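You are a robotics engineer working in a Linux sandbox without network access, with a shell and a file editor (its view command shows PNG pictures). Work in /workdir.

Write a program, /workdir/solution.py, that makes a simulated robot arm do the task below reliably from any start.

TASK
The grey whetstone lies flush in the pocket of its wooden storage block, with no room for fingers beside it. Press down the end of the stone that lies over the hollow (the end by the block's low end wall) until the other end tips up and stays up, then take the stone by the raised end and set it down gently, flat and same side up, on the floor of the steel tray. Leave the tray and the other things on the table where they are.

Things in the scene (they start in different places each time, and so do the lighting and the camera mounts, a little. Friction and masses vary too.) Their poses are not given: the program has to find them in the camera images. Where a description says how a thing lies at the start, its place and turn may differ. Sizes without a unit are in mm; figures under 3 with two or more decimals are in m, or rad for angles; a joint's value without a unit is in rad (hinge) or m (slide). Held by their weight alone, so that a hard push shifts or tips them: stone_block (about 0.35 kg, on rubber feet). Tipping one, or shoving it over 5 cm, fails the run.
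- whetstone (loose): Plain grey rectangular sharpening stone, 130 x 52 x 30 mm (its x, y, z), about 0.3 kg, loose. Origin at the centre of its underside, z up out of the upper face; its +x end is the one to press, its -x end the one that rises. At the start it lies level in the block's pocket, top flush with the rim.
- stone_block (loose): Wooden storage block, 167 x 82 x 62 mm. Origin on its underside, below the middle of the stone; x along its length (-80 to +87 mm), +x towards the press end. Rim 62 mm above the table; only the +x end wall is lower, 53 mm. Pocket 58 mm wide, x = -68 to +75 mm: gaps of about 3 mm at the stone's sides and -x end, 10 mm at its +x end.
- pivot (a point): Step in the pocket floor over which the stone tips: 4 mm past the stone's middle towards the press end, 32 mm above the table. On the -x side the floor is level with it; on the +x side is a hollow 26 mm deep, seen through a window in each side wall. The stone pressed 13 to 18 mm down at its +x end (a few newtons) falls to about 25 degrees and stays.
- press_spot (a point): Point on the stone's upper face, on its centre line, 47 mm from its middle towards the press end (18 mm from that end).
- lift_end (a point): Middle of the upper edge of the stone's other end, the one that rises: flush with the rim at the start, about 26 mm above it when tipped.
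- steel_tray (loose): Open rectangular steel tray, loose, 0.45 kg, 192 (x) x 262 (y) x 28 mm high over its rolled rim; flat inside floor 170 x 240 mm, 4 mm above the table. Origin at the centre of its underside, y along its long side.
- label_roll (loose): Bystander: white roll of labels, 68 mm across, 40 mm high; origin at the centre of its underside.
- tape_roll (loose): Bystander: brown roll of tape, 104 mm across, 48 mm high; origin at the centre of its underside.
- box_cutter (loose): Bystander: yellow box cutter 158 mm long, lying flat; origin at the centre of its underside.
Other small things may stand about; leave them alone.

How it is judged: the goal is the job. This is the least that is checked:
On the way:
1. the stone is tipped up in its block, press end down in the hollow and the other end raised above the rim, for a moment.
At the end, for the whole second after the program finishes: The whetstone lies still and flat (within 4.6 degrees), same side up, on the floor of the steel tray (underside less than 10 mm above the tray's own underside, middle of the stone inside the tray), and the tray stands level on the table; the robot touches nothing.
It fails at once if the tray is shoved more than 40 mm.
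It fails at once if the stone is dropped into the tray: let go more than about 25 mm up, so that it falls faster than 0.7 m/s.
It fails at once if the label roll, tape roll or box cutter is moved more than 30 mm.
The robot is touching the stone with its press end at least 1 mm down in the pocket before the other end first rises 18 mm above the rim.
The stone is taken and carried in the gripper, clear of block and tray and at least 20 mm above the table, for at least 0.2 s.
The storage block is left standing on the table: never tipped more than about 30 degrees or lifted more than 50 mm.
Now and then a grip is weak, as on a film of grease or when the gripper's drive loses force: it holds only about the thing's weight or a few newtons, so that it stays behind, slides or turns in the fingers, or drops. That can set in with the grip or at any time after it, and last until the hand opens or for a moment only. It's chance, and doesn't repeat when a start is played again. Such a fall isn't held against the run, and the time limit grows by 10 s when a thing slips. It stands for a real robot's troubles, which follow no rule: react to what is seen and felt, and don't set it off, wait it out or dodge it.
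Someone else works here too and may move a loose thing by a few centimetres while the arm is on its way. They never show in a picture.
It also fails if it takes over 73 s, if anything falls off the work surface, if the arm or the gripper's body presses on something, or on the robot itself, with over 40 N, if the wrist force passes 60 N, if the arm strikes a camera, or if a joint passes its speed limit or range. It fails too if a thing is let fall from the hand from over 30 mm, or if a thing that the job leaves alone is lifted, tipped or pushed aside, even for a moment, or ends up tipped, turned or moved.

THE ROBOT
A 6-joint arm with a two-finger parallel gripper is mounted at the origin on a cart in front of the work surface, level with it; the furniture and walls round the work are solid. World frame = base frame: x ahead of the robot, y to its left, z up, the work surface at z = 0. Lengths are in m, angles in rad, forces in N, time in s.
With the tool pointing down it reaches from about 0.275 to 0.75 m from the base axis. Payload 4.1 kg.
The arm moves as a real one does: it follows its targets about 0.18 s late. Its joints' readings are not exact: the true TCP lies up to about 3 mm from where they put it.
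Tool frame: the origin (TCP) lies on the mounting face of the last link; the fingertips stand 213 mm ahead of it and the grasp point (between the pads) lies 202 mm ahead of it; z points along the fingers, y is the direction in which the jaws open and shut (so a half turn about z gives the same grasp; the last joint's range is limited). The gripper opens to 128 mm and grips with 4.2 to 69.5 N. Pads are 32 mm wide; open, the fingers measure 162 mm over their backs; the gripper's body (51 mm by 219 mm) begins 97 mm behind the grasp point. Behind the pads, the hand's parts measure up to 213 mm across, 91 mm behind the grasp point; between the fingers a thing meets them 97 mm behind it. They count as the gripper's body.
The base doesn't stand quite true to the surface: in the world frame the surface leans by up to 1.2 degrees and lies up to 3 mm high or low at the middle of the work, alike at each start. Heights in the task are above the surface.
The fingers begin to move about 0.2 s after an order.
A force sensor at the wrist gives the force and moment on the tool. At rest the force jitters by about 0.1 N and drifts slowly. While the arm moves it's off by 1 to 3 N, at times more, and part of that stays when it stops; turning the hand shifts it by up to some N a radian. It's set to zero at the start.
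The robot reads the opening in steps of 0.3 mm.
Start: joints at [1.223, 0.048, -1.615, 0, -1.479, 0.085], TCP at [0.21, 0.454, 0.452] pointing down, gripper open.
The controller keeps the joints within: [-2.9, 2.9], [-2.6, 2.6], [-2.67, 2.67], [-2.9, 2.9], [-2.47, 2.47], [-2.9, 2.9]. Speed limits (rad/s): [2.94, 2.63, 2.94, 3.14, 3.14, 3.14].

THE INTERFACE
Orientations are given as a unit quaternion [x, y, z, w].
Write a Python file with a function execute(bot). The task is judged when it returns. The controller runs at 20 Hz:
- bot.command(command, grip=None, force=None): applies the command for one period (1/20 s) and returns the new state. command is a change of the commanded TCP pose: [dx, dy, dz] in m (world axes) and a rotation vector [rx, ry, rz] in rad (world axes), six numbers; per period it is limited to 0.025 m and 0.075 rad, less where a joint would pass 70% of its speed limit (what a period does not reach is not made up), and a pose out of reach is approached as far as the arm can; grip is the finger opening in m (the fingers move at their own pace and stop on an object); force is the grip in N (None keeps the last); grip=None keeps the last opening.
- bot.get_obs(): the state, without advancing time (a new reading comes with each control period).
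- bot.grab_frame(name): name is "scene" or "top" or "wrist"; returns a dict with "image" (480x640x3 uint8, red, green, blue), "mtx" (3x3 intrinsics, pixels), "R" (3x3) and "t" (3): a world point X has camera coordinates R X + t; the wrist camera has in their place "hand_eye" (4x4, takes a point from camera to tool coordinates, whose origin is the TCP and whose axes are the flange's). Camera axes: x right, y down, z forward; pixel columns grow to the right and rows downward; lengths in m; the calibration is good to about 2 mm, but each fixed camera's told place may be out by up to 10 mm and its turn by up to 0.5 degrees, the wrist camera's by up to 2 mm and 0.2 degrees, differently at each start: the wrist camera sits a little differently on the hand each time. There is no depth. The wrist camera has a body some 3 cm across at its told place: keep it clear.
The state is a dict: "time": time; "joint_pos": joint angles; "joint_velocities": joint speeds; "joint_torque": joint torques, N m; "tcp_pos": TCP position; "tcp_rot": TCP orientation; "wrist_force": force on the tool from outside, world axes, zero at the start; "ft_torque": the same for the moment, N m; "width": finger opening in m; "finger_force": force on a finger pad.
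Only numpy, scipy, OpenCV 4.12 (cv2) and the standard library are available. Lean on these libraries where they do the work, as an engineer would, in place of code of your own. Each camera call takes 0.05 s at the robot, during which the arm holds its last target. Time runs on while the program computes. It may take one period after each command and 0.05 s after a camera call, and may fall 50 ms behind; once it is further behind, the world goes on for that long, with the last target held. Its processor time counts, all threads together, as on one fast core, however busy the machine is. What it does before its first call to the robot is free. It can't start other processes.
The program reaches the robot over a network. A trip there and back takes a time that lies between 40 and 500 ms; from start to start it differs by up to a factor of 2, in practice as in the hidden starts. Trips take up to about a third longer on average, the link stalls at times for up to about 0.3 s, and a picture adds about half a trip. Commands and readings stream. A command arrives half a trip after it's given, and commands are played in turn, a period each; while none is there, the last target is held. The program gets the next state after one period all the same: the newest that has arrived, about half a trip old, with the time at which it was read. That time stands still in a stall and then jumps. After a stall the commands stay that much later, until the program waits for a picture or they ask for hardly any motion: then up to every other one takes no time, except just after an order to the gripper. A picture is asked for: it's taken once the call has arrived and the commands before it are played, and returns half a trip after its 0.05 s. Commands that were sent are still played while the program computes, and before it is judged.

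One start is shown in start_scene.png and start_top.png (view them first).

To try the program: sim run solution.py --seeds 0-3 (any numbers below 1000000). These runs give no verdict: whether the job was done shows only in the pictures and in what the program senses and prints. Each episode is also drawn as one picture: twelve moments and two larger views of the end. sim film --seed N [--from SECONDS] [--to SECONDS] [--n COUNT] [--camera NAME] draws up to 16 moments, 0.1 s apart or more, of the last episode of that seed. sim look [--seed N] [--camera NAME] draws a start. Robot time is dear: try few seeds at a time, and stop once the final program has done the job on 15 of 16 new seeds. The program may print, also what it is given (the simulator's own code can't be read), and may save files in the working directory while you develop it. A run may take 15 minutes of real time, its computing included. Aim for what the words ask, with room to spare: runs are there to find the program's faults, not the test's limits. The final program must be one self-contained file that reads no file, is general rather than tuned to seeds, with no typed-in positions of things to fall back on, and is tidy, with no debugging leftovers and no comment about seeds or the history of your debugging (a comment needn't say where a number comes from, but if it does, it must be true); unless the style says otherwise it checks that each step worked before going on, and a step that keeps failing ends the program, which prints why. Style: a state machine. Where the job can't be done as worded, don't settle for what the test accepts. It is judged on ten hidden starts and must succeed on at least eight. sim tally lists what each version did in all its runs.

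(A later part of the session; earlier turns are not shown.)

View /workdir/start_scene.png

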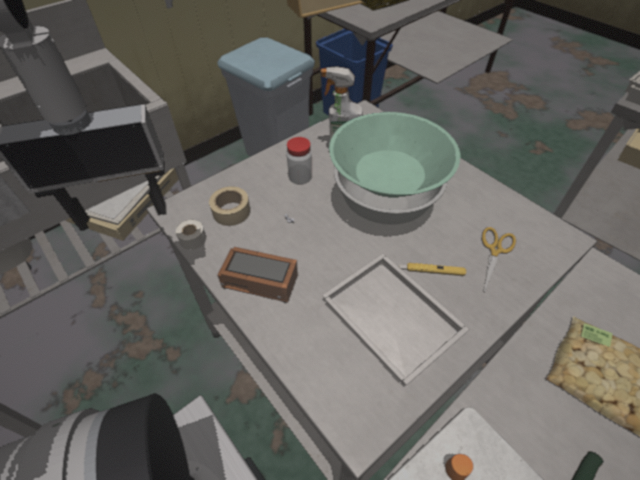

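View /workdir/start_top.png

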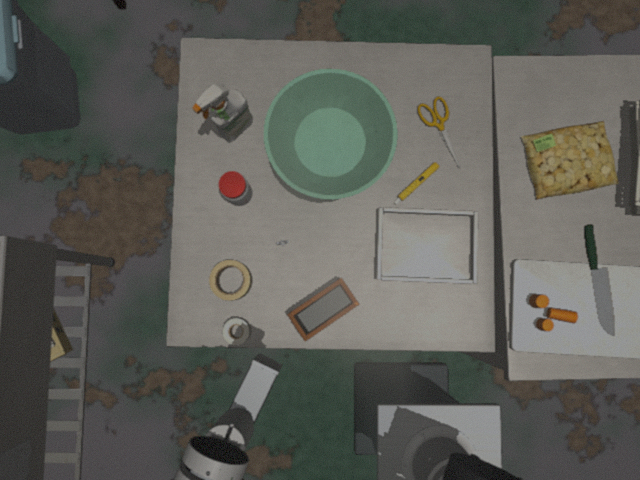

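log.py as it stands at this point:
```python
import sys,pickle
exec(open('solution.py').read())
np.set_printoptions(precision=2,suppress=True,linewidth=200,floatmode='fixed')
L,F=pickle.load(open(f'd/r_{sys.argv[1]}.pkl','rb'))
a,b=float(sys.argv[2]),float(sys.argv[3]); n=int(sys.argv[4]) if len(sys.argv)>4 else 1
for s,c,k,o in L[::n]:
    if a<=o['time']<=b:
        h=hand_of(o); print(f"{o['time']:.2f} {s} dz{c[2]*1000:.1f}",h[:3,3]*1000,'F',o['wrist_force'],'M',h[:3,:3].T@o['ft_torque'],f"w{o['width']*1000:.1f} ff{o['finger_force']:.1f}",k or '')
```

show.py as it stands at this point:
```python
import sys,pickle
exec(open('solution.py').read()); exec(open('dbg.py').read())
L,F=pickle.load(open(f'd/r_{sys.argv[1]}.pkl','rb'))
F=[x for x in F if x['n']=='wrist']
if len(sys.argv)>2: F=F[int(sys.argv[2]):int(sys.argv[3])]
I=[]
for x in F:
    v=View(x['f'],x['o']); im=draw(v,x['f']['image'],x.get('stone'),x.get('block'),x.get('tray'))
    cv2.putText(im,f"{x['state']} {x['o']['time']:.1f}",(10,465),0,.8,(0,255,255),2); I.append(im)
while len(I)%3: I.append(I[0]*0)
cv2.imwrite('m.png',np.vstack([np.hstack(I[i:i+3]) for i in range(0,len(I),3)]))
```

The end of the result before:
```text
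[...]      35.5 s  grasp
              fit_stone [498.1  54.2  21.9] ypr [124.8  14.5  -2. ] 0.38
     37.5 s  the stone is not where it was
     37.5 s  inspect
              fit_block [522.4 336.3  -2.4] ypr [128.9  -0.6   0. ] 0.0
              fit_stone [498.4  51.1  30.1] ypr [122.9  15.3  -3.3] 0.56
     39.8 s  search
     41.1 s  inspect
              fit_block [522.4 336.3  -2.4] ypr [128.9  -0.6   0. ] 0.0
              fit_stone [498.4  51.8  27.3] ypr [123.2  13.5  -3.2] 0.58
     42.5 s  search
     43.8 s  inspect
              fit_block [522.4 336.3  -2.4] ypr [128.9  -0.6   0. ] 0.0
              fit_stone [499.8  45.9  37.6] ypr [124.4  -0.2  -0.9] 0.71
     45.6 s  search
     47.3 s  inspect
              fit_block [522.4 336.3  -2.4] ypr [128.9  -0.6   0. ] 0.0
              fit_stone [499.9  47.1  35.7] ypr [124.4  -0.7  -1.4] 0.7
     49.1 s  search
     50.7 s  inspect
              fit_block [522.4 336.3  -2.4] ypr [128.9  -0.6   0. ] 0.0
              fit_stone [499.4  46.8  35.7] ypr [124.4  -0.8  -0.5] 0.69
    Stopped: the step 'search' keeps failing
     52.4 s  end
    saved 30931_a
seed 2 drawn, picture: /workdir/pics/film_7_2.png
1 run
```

```bash
cd /workdir; python3 log.py 30931_a 7.5 9.8;  python3 log.py 30931_a 18 24.2 2; python3 log.py 30931_a 24.2 28 3;python3 log.py 30931_a 30.2 33 1; python3 show.py 30931_a 1 13
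```

View /workdir/m.png

```text
7.54 press dz-0.7 [504.23 358.55  70.15] F [-0.35 -0.23  0.02] M [ 0.01 -0.41  0.01] w0.6 ff0.0 
7.59 press dz-0.7 [503.94 358.90  69.49] F [-0.19 -0.30  0.65] M [ 0.01 -0.41 -0.00] w0.6 ff0.0 
7.64 press dz-0.7 [503.64 359.24  68.81] F [-0.14 -0.35  0.22] M [ 0.02 -0.41  0.01] w0.6 ff0.1 
7.69 press dz-0.7 [503.34 359.59  68.16] F [-0.42 -0.43 -0.07] M [ 0.01 -0.41  0.00] w0.6 ff0.1 
7.74 press dz-0.7 [503.07 359.92  67.53] F [-0.14 -0.42 -0.26] M [ 0.00 -0.41  0.00] w0.6 ff0.1 
7.79 press dz-0.7 [502.79 360.25  66.91] F [-0.42  0.04 -0.12] M [ 0.00 -0.40  0.00] w0.6 ff0.0 
7.84 press dz-0.7 [502.51 360.60  66.28] F [-0.74 -0.78 -0.38] M [ 0.01 -0.42  0.01] w0.6 ff0.0 
7.89 press dz-0.7 [502.23 360.96  65.65] F [-0.33 -0.78 -0.03] M [ 0.04 -0.42 -0.00] w0.6 ff0.0 
7.94 press dz-0.7 [501.94 361.31  65.00] F [-0.30 -0.55  0.04] M [ 0.00 -0.43 -0.01] w0.6 ff0.0 
7.99 press dz-0.7 [501.65 361.66  64.36] F [-0.47 -0.24  0.26] M [ 0.00 -0.40 -0.02] w0.6 ff0.0 
8.03 press dz-0.7 [501.41 361.94  63.83] F [-0.13 -0.25  0.38] M [-0.02 -0.42 -0.00] w0.6 ff0.0 
8.08 press dz-0.7 [501.14 362.28  63.20] F [-0.26  0.10  0.59] M [-0.01 -0.41  0.01] w0.6 ff0.0 
8.12 press dz-0.7 [500.90 362.58  62.67] F [ 0.08 -0.04  0.80] M [-0.00 -0.43 -0.00] w0.6 ff0.0 
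8.18 press dz-0.7 [500.58 362.99  61.94] F [-0.19 -0.65  0.40] M [-0.00 -0.41  0.01] w0.6 ff0.0 
8.25 press dz-0.7 [500.19 363.48  61.07] F [-0.36 -0.01  0.14] M [-0.01 -0.42  0.01] w0.6 ff0.0 
8.29 press dz-0.7 [499.95 363.77  60.53] F [-0.47 -0.00 -0.01] M [ 0.01 -0.44  0.01] w0.6 ff0.0 
8.35 press dz-0.7 [499.61 364.19  59.76] F [-0.14 -0.08  0.17] M [ 0.02 -0.43 -0.00] w0.6 ff0.0 
8.40 press dz-0.7 [499.31 364.55  59.10] F [ 0.10 -0.15  0.05] M [ 0.00 -0.42  0.01] w0.6 ff0.0 
8.43 press dz-0.8 [499.17 364.72  58.77] F [ 0.39 -0.57  0.11] M [ 0.01 -0.44 -0.01] w0.6 ff0.0 
8.46 press dz-0.8 [498.98 364.96  58.33] F [ 0.72 -0.40 -0.19] M [ 0.00 -0.43 -0.01] w0.6 ff0.0 
8.55 press dz-0.8 [498.44 365.62  57.13] F [ 0.14 -0.29 -0.29] M [ 0.00 -0.42 -0.00] w0.6 ff0.0 
8.59 press dz-0.8 [498.21 365.92  56.59] F [ 0.11 -0.53 -0.67] M [ 0.01 -0.43  0.01] w0.6 ff0.0 
8.64 press dz-0.8 [497.95 366.26  55.93] F [ 0.21 -0.97 -0.01] M [ 0.01 -0.45  0.00] w0.6 ff0.0 
8.68 press dz-0.8 [497.80 366.48  55.48] F [ 0.05 -0.09  0.21] M [ 0.00 -0.43  0.02] w0.6 ff0.0 
8.73 press dz-0.8 [497.55 366.80  54.65] F [ 0.29 -0.50 -0.71] M [ 0.01 -0.44  0.01] w0.6 ff0.0 
8.79 press dz-0.8 [497.33 367.06  53.79] F [ 0.11 -0.63  0.24] M [ 0.02 -0.43  0.00] w0.6 ff0.0 
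8.85 press dz-0.6 [497.12 367.28  52.90] F [-0.12 -0.38  0.22] M [ 0.01 -0.42 -0.00] w0.6 ff0.0 
8.88 press dz0.0 [497.03 367.37  52.51] F [ 0.22 -0.46 -0.04] M [ 0.00 -0.42  0.00] w0.6 ff0.0 
8.91 press dz0.0 [496.91 367.50  52.01] F [ 0.01 -0.31  0.05] M [-0.01 -0.44 -0.00] w0.6 ff0.0 
8.96 press dz0.0 [496.90 367.46  51.52] F [-1.83 -0.39  9.54] M [-0.44  0.29 -0.02] w0.6 ff4.7 
9.02 press dz3.2 [496.94 367.44  51.31] F [-3.89 -0.56 18.33] M [-0.89  0.81 -0.02] w0.6 ff8.9 
9.06 press dz0.0 [496.96 367.46  51.24] F [-4.35 -1.57 21.44] M [-1.16  1.19 -0.01] w0.6 ff10.2 
9.14 press dz0.0 [496.98 367.51  51.16] F [-4.98 -2.95 24.94] M [-1.55  1.66 -0.01] w0.6 ff11.8 
9.20 press dz0.0 [496.99 367.52  51.14] F [-5.51 -3.07 25.93] M [-1.65  1.76  0.00] w0.6 ff12.2 
9.23 press dz0.0 [496.99 367.52  51.15] F [-5.55 -3.20 25.82] M [-1.66  1.71 -0.01] w0.6 ff12.1 
9.26 press dz1.3 [496.99 367.52  51.16] F [-5.26 -3.20 24.28] M [-1.64  1.63 -0.02] w0.6 ff11.5 
9.34 press dz-1.6 [496.99 367.56  51.40] F [-3.87 -3.01 12.02] M [-1.28  0.62  0.02] w0.6 ff5.5 
9.39 press dz5.0 [496.97 367.59  51.50] F [-2.62 -3.01  8.41] M [-1.00  0.44  0.02] w0.6 ff3.7 
9.42 press dz0.0 [496.97 367.59  51.54] F [-2.82 -2.74  7.41] M [-0.90  0.34  0.02] w0.6 ff3.3 
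9.49 press dz0.0 [496.95 367.57  51.57] F [-2.14 -2.35  6.28] M [-0.74  0.21  0.01] w0.6 ff2.8 
9.54 press dz0.0 [496.92 367.58  51.61] F [-1.59 -2.45  4.94] M [-0.59  0.17  0.01] w0.6 ff2.2 
9.57 press dz0.0 [496.90 367.57  51.63] F [-0.98 -2.02  4.22] M [-0.42  0.11  0.00] w0.6 ff1.9 
9.62 press dz0.0 [496.74 367.50  51.79] F [ 0.19 -0.38  0.31] M [ 0.07 -0.32 -0.01] w0.6 ff0.2 
9.62 press dz0.0 [496.74 367.50  51.79] F [ 0.19 -0.38  0.31] M [ 0.07 -0.32 -0.01] w0.6 ff0.2 
9.72 press dz0.0 [496.30 367.42  53.56] F [ 0.05 -0.69 -0.06] M [-0.00 -0.45 -0.00] w0.6 ff0.0 
9.79 press dz0.0 [496.74 367.68  55.05] F [-0.32 -0.40  0.23] M [ 0.01 -0.42  0.00] w0.6 ff0.0 
18.06 grasp dz0.0 [538.61 313.12  91.18] F [-0.10 -0.24  0.12] M [ 0.00 -0.32 -0.00] w70.1 ff0.0 
18.18 grasp dz0.0 [538.97 313.61  91.76] F [ 0.28 -0.36  0.29] M [-0.02 -0.34  0.01] w70.1 ff0.0 
18.25 grasp dz-1.2 [539.19 313.86  92.21] F [0.12 0.17 0.70] M [-0.02 -0.34 -0.01] w70.1 ff0.0 
18.38 grasp dz-1.2 [539.33 314.05  92.56] F [-0.02  0.19  0.42] M [-0.03 -0.33  0.00] w70.1 ff0.0 
18.46 grasp dz-1.2 [539.35 314.09  92.56] F [-0.03  0.09  0.43] M [-0.04 -0.34 -0.00] w70.1 ff0.0 
18.57 grasp dz-1.2 [539.98 314.61  92.44] F [-0.10  0.57  0.12] M [-0.01 -0.32  0.01] w70.1 ff0.0 
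18.67 grasp dz-1.2 [540.45 314.51  90.85] F [ 0.32 -0.40  0.36] M [-0.01 -0.32 -0.01] w70.1 ff0.0 
18.75 grasp dz-1.2 [540.34 313.78  88.26] F [-0.00  0.21 -0.06] M [-0.02 -0.33  0.01] w70.1 ff0.0 
18.87 grasp dz-1.2 [540.36 312.62  84.46] F [ 0.25  0.00 -0.09] M [-0.02 -0.32 -0.00] w70.1 ff0.0 
18.97 grasp dz-1.2 [540.82 311.97  81.88] F [-0.20  0.49 -0.27] M [-0.02 -0.32  0.02] w70.1 ff0.0 
18.97 grasp dz-1.2 [540.82 311.97  81.88] F [-0.20  0.49 -0.27] M [-0.02 -0.32  0.02] w70.1 ff0.0 
19.17 grasp dz-1.2 [541.90 311.11  77.50] F [-0.46  0.18  0.13] M [-0.02 -0.32  0.00] w70.1 ff0.0 
19.27 grasp dz0.0 [541.94 310.57  75.84] F [-0.30 -0.39  0.01] M [-0.03 -0.34  0.00] w70.1 ff0.0 
19.38 grasp dz0.0 [542.43 310.63  74.93] F [-0.09  0.21 -0.19] M [-0.01 -0.34  0.01] w70.1 ff0.0 
19.47 grasp dz0.0 [542.97 310.51  73.56] F [0.24 0.09 0.31] M [-0.01 -0.34  0.00] w70.1 ff0.0 
19.57 grasp dz0.0 [543.15 309.85  71.15] F [-0.36 -0.07 -0.32] M [-0.01 -0.32  0.01] w70.1 ff0.0 
19.67 grasp dz0.0 [542.95 309.16  69.28] F [-0.34 -0.38 -0.05] M [-0.01 -0.34  0.01] w70.1 ff0.0 
19.75 grasp dz0.0 [543.03 309.11  68.90] F [-0.43 -0.26  0.00] M [-0.00 -0.33  0.00] w70.1 ff0.0 
19.85 grasp dz0.0 [543.14 309.20  68.91] F [-0.35 -0.38 -0.02] M [-0.01 -0.31  0.00] w70.1 ff0.0 
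19.96 grasp dz0.0 [543.16 309.22  68.91] F [-0.18 -0.05  0.01] M [-0.00 -0.33  0.00] w70.1 ff0.0 
20.07 grasp dz0.0 [543.17 309.23  68.91] F [-0.12 -0.19 -0.08] M [-0.01 -0.33  0.00] w70.1 ff0.0 
20.16 grasp dz0.0 [543.18 309.24  68.91] F [-0.28 -0.19 -0.08] M [-0.01 -0.32 -0.00] w70.1 ff0.0 
20.27 grasp dz0.0 [543.18 309.24  68.95] F [-0.37 -0.27  0.06] M [-0.05 -0.32  0.00] w62.8 ff0.1 
20.37 grasp dz0.0 [543.32 309.22  69.10] F [-0.97 -0.70  0.04] M [-0.26 -0.32 -0.10] w51.7 ff60.4 
20.47 grasp dz0.0 [543.34 309.24  69.18] F [-0.88 -0.75 -1.03] M [-0.26 -0.32 -0.11] w51.7 ff60.1 
20.57 grasp dz0.0 [543.33 309.24  69.18] F [-0.86 -1.00 -1.07] M [-0.26 -0.34 -0.10] w51.7 ff60.1 
20.67 lift dz0.5 [543.34 309.24  69.18] F [-0.84 -1.01 -0.92] M [-0.26 -0.32 -0.10] w51.7 ff60.1 
20.73 lift dz2.4 [543.33 309.23  69.18] F [-1.02 -0.96 -1.12] M [-0.25 -0.33 -0.10] w51.7 ff60.1 
20.87 lift dz3.6 [543.34 309.24  69.20] F [-0.78 -1.21 -1.18] M [-0.24 -0.32 -0.10] w51.7 ff60.1 
20.96 lift dz3.9 [543.46 309.19  69.75] F [ 0.17 -0.36 -3.23] M [ 0.02 -0.40  0.01] w51.7 ff60.0 
21.04 lift dz3.1 [543.55 308.36  72.06] F [-0.36  0.82 -2.90] M [-0.03 -0.40 -0.00] w51.7 ff60.0 
21.16 lift dz1.5 [544.46 307.46  79.04] F [-0.87 -0.41 -3.89] M [-0.03 -0.41 -0.00] w51.7 ff60.0 
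21.25 lift dz0.0 [545.85 306.89  86.54] F [-1.02  0.57 -3.09] M [-0.00 -0.38  0.01] w51.7 ff60.0 
21.35 lift dz0.0 [547.28 306.41  93.91] F [-0.19  0.02 -2.28] M [-0.01 -0.36 -0.02] w51.7 ff60.0 
21.47 lift dz0.0 [547.81 305.68  98.63] F [-0.46 -0.37 -2.34] M [-0.02 -0.36 -0.01] w51.7 ff60.0 
21.57 lift dz0.0 [547.49 305.11  99.32] F [-0.35 -0.51 -2.93] M [-0.05 -0.38  0.00] w51.7 ff60.0 
21.92 lift dz0.1 [546.98 304.66  99.09] F [ 0.07 -0.57 -2.63] M [-0.04 -0.39 -0.01] w51.7 ff60.0 
22.02 lift dz0.3 [546.96 304.65  99.05] F [-0.24 -0.65 -2.63] M [-0.02 -0.37 -0.01] w51.7 ff60.0 
22.12 lift dz0.5 [546.96 304.68  99.07] F [ 0.00 -0.54 -2.57] M [-0.02 -0.38 -0.01] w51.7 ff60.0 
22.22 lift dz0.6 [546.79 304.80  98.96] F [ 0.13 -0.17 -2.56] M [-0.02 -0.40 -0.01] w51.7 ff60.0 
22.32 lift dz0.7 [546.59 304.85  98.74] F [-0.22 -0.15 -2.71] M [-0.01 -0.38 -0.02] w51.7 ff60.0 
22.41 lift dz0.8 [546.52 304.76  98.62] F [-0.18 -0.87 -2.52] M [-0.03 -0.37  0.00] w51.7 ff60.0 
22.51 lift dz0.8 [546.75 304.64  99.06] F [-0.40 -0.44 -2.99] M [-0.01 -0.33  0.00] w51.7 ff60.0 
22.61 lift dz0.7 [546.88 304.65  99.80] F [-0.37 -1.00 -2.93] M [-0.01 -0.29 -0.00] w51.7 ff60.0 
22.72 lift dz0.6 [547.06 304.63 100.65] F [-0.28  0.05 -2.59] M [-0.03 -0.24  0.01] w51.7 ff60.0 
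22.81 lift dz0.5 [547.24 304.60 101.52] F [-0.32 -0.14 -2.94] M [-0.03 -0.18 -0.00] w51.7 ff60.0 
22.93 lift dz0.3 [547.55 304.61 102.82] F [-0.34 -0.36 -2.81] M [-0.02 -0.10  0.01] w51.7 ff60.0 
23.02 lift dz0.2 [547.83 304.50 103.60] F [-0.58 -0.45 -2.22] M [-0.00 -0.03 -0.00] w51.7 ff60.0 
23.12 lift dz0.1 [547.83 304.44 104.06] F [-0.82 -0.51 -2.15] M [-0.02  0.01  0.00] w51.7 ff60.0 
23.22 lift dz0.0 [547.81 304.38 104.49] F [ 0.13 -0.03 -2.63] M [-0.03  0.09 -0.00] w51.7 ff60.0 
23.32 lift dz-0.0 [548.00 304.29 105.06] F [-0.39 -0.02 -2.88] M [-0.00  0.15  0.00] w51.7 ff60.0 
23.41 lift dz-0.0 [548.12 304.22 105.44] F [-0.07 -0.04 -2.75] M [0.01 0.19 0.01] w51.7 ff60.0 
23.52 lift dz-0.0 [547.92 304.25 105.47] F [-0.76 -0.30 -2.36] M [-0.00  0.26  0.00] w51.7 ff60.0 
23.62 lift dz-0.0 [547.61 304.31 105.25] F [ 0.06 -0.17 -2.39] M [-0.01  0.29  0.01] w51.7 ff60.0 
23.73 lift dz0.0 [547.36 304.40 105.14] F [-0.40 -0.44 -2.67] M [-0.00  0.32 -0.00] w51.7 ff60.0 
23.82 lift dz0.0 [547.29 304.50 105.26] F [-0.41 -0.62 -2.34] M [-0.00  0.35  0.00] w51.7 ff60.0 
23.92 lift dz0.0 [547.20 304.63 105.42] F [-0.45 -0.58 -2.17] M [-0.01  0.36 -0.01] w51.7 ff60.0 
24.33 carry dz0.0 [547.01 304.93 105.74] F [-0.18 -0.22 -2.25] M [-0.01  0.36 -0.00] w51.7 ff60.0 
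24.48 carry dz0.0 [547.03 304.87 105.71] F [-0.22 -0.20 -2.23] M [-0.00  0.36  0.00] w51.7 ff60.0 
24.62 carry dz0.0 [546.70 305.06 105.88] F [-0.07 -0.30 -2.37] M [-0.01  0.32 -0.01] w51.7 ff60.0 
24.78 carry dz0.0 [547.68 304.35 106.00] F [-0.15 -0.49 -2.54] M [ 0.01  0.40 -0.02] w51.7 ff60.0 
24.93 carry dz0.0 [547.36 304.52 105.93] F [-0.33 -0.37 -2.41] M [-0.01  0.37  0.00] w51.7 ff60.0 
25.06 carry dz-0.0 [547.30 304.58 105.94] F [-0.24 -0.56 -2.50] M [ 0.00  0.37 -0.00] w51.7 ff60.0 
25.23 carry dz0.0 [546.97 303.88 105.75] F [-0.20  0.19 -2.93] M [0.03 0.35 0.00] w51.7 ff60.0 
25.38 carry dz0.0 [546.23 300.38 105.73] F [-0.79 -0.37 -2.91] M [0.01 0.36 0.00] w51.7 ff60.0 
25.53 carry dz-0.0 [546.27 294.00 105.93] F [-0.52 -0.05 -2.24] M [ 0.04  0.34 -0.00] w51.7 ff60.0 
25.68 carry dz0.0 [545.42 282.83 105.90] F [-0.08 -0.00 -2.59] M [ 0.01  0.35 -0.01] w51.7 ff60.0 
25.82 carry dz-0.0 [544.47 268.22 106.13] F [-0.35  0.52 -2.82] M [ 0.01  0.38 -0.00] w51.7 ff60.0 
25.98 carry dz0.0 [543.32 246.87 106.25] F [ 0.02 -0.26 -3.18] M [ 0.01  0.35 -0.01] w51.7 ff60.0 
26.12 carry dz-0.0 [542.07 227.22 106.20] F [-0.75 -1.34 -2.34] M [0.00 0.36 0.00] w51.7 ff60.0 
26.28 carry dz-0.0 [540.36 200.26 106.19] F [-1.32 -0.09 -3.91] M [ 0.01  0.36 -0.01] w51.7 ff60.0 
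26.37 carry dz0.0 [539.46 186.09 106.21] F [-0.33  0.03 -3.71] M [ 0.01  0.39 -0.01] w51.7 ff60.0 
26.58 carry dz0.0 [537.03 148.19 106.19] F [-0.09 -0.78 -4.01] M [-0.00  0.39 -0.00] w51.7 ff60.0 
26.73 carry dz0.0 [535.69 126.18 106.25] F [-0.56  0.08 -3.15] M [ 0.01  0.36 -0.00] w51.7 ff60.0 
26.88 carry dz0.0 [534.73 105.49 106.02] F [-0.00 -0.60 -3.62] M [ 0.04  0.37 -0.02] w51.7 ff60.0 
27.02 carry dz0.0 [532.67  82.70 105.83] F [-0.57 -0.40 -4.32] M [-0.02  0.41 -0.02] w51.7 ff60.0 
27.19 carry dz0.0 [531.13  58.48 106.16] F [ 0.15 -0.93 -3.59] M [-0.03  0.40 -0.01] w51.7 ff60.0 
27.32 carry dz0.0 [530.07  42.07 106.15] F [-0.26  0.01 -3.06] M [-0.02  0.40 -0.02] w51.7 ff60.0 
27.48 carry dz0.0 [528.84  26.28 105.96] F [-0.02 -1.06 -3.23] M [-0.02  0.40  0.00] w51.7 ff60.0 
27.63 carry dz0.0 [528.07  15.45 105.97] F [-0.35 -0.89 -3.34] M [-0.04  0.40 -0.01] w51.7 ff60.0 
27.78 carry dz0.0 [527.62   9.01 106.02] F [-0.06 -0.75 -2.54] M [-0.03  0.41  0.00] w51.7 ff60.0 
27.91 carry dz0.0 [527.45   7.02 106.03] F [-0.46 -0.34 -2.23] M [-0.02  0.39  0.01] w51.7 ff60.0 
30.20 set_down dz0.0 [521.26  19.15  42.43] F [-0.60  0.10 -3.02] M [-0.00  0.39  0.00] w51.7 ff60.0 
30.25 set_down dz0.0 [520.74  19.14  38.97] F [-0.68  0.23 -2.99] M [-0.01  0.39 -0.01] w51.7 ff60.0 
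30.29 set_down dz0.0 [520.37  19.13  36.58] F [-0.04  0.00 -3.65] M [-0.02  0.40  0.00] w51.7 ff60.0 
30.36 set_down dz0.0 [520.06  19.12  34.06] F [-0.51 -0.37 -3.02] M [-0.01  0.40 -0.01] w51.7 ff60.0 
30.41 set_down dz0.0 [520.18  19.12  33.29] F [-0.59  0.00 -3.08] M [-0.01  0.39  0.00] w51.7 ff60.0 
30.47 set_down dz0.0 [520.64  19.12  33.22] F [-0.25 -0.43 -2.61] M [ 0.04  0.41 -0.01] w51.7 ff60.0 
30.50 set_down dz0.0 [520.84  19.13  33.27] F [-0.44 -0.34 -2.87] M [-0.00  0.39 -0.02] w51.7 ff60.0 
30.56 set_down dz-0.6 [521.10  19.14  33.44] F [-0.29 -0.37 -2.90] M [ 0.00  0.37 -0.02] w51.7 ff60.0 
30.60 set_down dz-0.6 [521.24  19.14  33.58] F [-0.24 -0.11 -2.98] M [ 0.00  0.38 -0.01] w51.7 ff60.0 
30.63 set_down dz-0.6 [521.33  19.14  33.68] F [-0.84 -0.32 -2.79] M [0.00 0.39 0.01] w51.7 ff60.0 
30.63 set_down dz-0.6 [521.33  19.14  33.68] F [-0.84 -0.32 -2.79] M [0.00 0.39 0.01] w51.7 ff60.0 
30.63 set_down dz-0.6 [521.33  19.14  33.68] F [-0.84 -0.32 -2.79] M [0.00 0.39 0.01] w51.7 ff60.0 
30.63 set_down dz-0.6 [521.33  19.14  33.68] F [-0.84 -0.32 -2.79] M [0.00 0.39 0.01] w51.7 ff60.0 
30.63 set_down dz-0.6 [521.33  19.14  33.68] F [-0.84 -0.32 -2.79] M [0.00 0.39 0.01] w51.7 ff60.0 
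30.90 set_down dz-0.6 [522.14  19.17  33.74] F [-0.34 -0.59 -2.62] M [ 0.01  0.37 -0.01] w51.7 ff60.0 
30.95 set_down dz-0.6 [522.18  19.17  33.62] F [-0.39 -0.49 -2.82] M [ 0.01  0.38 -0.01] w51.7 ff60.0 
31.01 set_down dz-0.6 [522.13  19.17  33.41] F [-0.44 -0.46 -2.57] M [ 0.00  0.36 -0.01] w51.7 ff60.0 
31.03 set_down dz-0.6 [522.08  19.17  33.29] F [-0.47 -0.45 -2.80] M [-0.01  0.37 -0.00] w51.7 ff60.0 
31.11 set_down dz-0.6 [521.98  19.16  32.78] F [-0.25 -0.70 -2.71] M [-0.01  0.37 -0.03] w51.7 ff60.0 
31.14 set_down dz-0.6 [521.94  19.17  32.47] F [-0.32 -0.29 -2.90] M [ 0.01  0.40 -0.01] w51.7 ff60.0 
31.20 set_down dz-0.6 [521.82  19.16  31.78] F [-0.05 -0.54 -2.88] M [-0.00  0.38 -0.01] w51.7 ff60.0 
31.26 set_down dz-0.6 [521.67  19.16  30.99] F [-0.09 -0.32 -3.02] M [-0.01  0.39  0.01] w51.7 ff60.0 
31.30 set_down dz-0.6 [521.57  19.16  30.41] F [-0.01 -0.56 -2.72] M [-0.00  0.38 -0.01] w51.7 ff60.0 
31.35 set_down dz-0.6 [521.47  19.15  29.72] F [-0.25 -0.63 -2.81] M [ 0.01  0.39 -0.02] w51.7 ff60.0 
31.40 set_down dz-0.6 [521.43  19.15  29.06] F [-0.12  0.04 -2.96] M [-0.00  0.40 -0.01] w51.7 ff60.0 
31.45 set_down dz-0.6 [521.42  19.16  28.45] F [ 0.02 -0.04 -2.86] M [-0.00  0.38 -0.02] w51.7 ff60.0 
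31.51 set_down dz-0.6 [521.43  19.15  27.77] F [-0.05 -0.03 -2.79] M [ 0.01  0.37 -0.02] w51.7 ff60.0 
31.54 set_down dz-0.6 [521.45  19.16  27.39] F [-0.45 -0.20 -3.13] M [ 0.00  0.39 -0.00] w51.7 ff60.0 
31.61 set_down dz-0.6 [521.48  19.16  26.63] F [-0.22 -0.16 -3.18] M [-0.00  0.39  0.00] w51.7 ff60.0 
31.65 set_down dz-0.6 [521.50  19.16  26.16] F [ 0.11 -0.17 -2.52] M [-0.01  0.40  0.00] w51.7 ff60.0 
31.69 set_down dz-0.6 [521.51  19.16  25.67] F [-0.49 -0.13 -2.60] M [0.00 0.39 0.00] w51.7 ff60.0 
31.77 set_down dz-0.6 [521.51  19.16  24.79] F [-0.15 -0.43 -2.06] M [ 0.02  0.32 -0.01] w51.7 ff60.0 
31.80 set_down dz-0.6 [521.53  19.15  24.42] F [ 0.22 -1.02 -0.05] M [ 0.02  0.19 -0.02] w51.7 ff60.0 
31.86 set_down dz-0.6 [521.62  19.12  23.87] F [ 0.07 -1.51  2.94] M [-0.10 -0.02 -0.08] w51.7 ff60.0 
31.91 set_down dz6.3 [521.70  19.10  23.47] F [-0.56 -2.33  5.30] M [-0.25 -0.23 -0.14] w51.7 ff60.0 
31.94 release dz0.0 [521.76  19.08  23.21] F [-0.87 -3.04  7.19] M [-0.32 -0.38 -0.18] w51.7 ff60.0 {'grip': np.float64(0.06999999999999999), 'force': 30}
31.99 release dz0.0 [521.79  19.06  22.95] F [-3.78 -4.70 23.56] M [-0.82 -1.08 -0.19] w51.7 ff60.0 
32.05 release dz0.0 [521.80  19.05  22.90] F [-6.66 -5.10 33.85] M [-1.26 -1.68 -0.16] w51.7 ff60.0 
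32.08 release dz0.0 [521.80  19.05  22.90] F [-7.65 -5.18 34.35] M [-1.45 -1.81 -0.14] w51.7 ff60.0 
32.17 release dz0.0 [521.83  19.04  22.81] F [-8.53 -5.54 45.96] M [-1.65 -2.09  0.01] w51.7 ff60.0 
32.21 release dz0.0 [521.84  19.04  22.79] F [-12.04  -5.80  54.65] M [-2.29 -2.79  0.01] w51.7 ff60.0 
32.24 release dz0.0 [521.89  19.05  22.77] F [-13.11  -5.09  59.03] M [-2.38 -3.21 -0.04] w51.7 ff60.0 
32.31 release dz0.0 [522.24  19.06  22.59] F [-7.84 -1.96 42.20] M [-1.81 -1.96 -0.04] w52.0 ff30.1 
32.35 release dz0.0 [522.23  19.06  22.65] F [-5.21 -2.48 21.49] M [-1.38 -0.88 -0.04] w52.0 ff30.0 
32.41 release dz0.0 [522.25  19.08  22.74] F [-0.87 -1.01  1.07] M [-0.27 -0.01 -0.07] w51.7 ff30.0 
32.46 release dz0.0 [522.21  19.09  22.78] F [-0.02 -0.27 -0.69] M [0.05 0.25 0.02] w52.0 ff0.8 
32.48 release dz0.0 [522.17  19.12  22.78] F [-0.56  0.04 -0.17] M [ 0.01  0.17 -0.01] w53.4 ff0.0 
32.53 release dz0.0 [521.95  19.21  22.87] F [-0.64 -0.13 -0.22] M [-0.00  0.18 -0.00] w62.0 ff0.0 
32.61 release dz0.0 [521.61  19.23  23.04] F [-0.71 -0.28 -0.05] M [ 0.02  0.18 -0.00] w68.4 ff0.0 
32.65 release dz0.0 [521.54  19.23  23.15] F [-0.90 -0.35 -0.24] M [ 0.01  0.18 -0.02] w69.2 ff0.0 
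32.71 release dz0.0 [521.51  19.23  23.30] F [-0.64 -0.21  0.00] M [-0.02  0.19  0.00] w69.8 ff0.0 
32.74 release dz0.0 [521.50  19.24  23.38] F [-0.76 -0.16 -0.02] M [ 0.00  0.19 -0.01] w69.8 ff0.0 
32.79 release dz0.8 [521.50  19.24  23.49] F [-0.43 -0.18 -0.03] M [ 0.01  0.17 -0.00] w70.1 ff0.0 
32.86 release dz2.3 [521.51  19.24  23.61] F [-0.61 -0.11  0.01] M [0.02 0.17 0.01] w70.1 ff0.0 
32.91 release dz3.7 [521.52  19.24  23.66] F [-0.72 -0.21 -0.07] M [-0.00  0.18  0.00] w70.1 ff0.0 
32.96 release dz4.7 [521.50  19.25  23.69] F [-0.66 -0.24 -0.12] M [-0.00  0.19  0.01] w70.1 ff0.0
```

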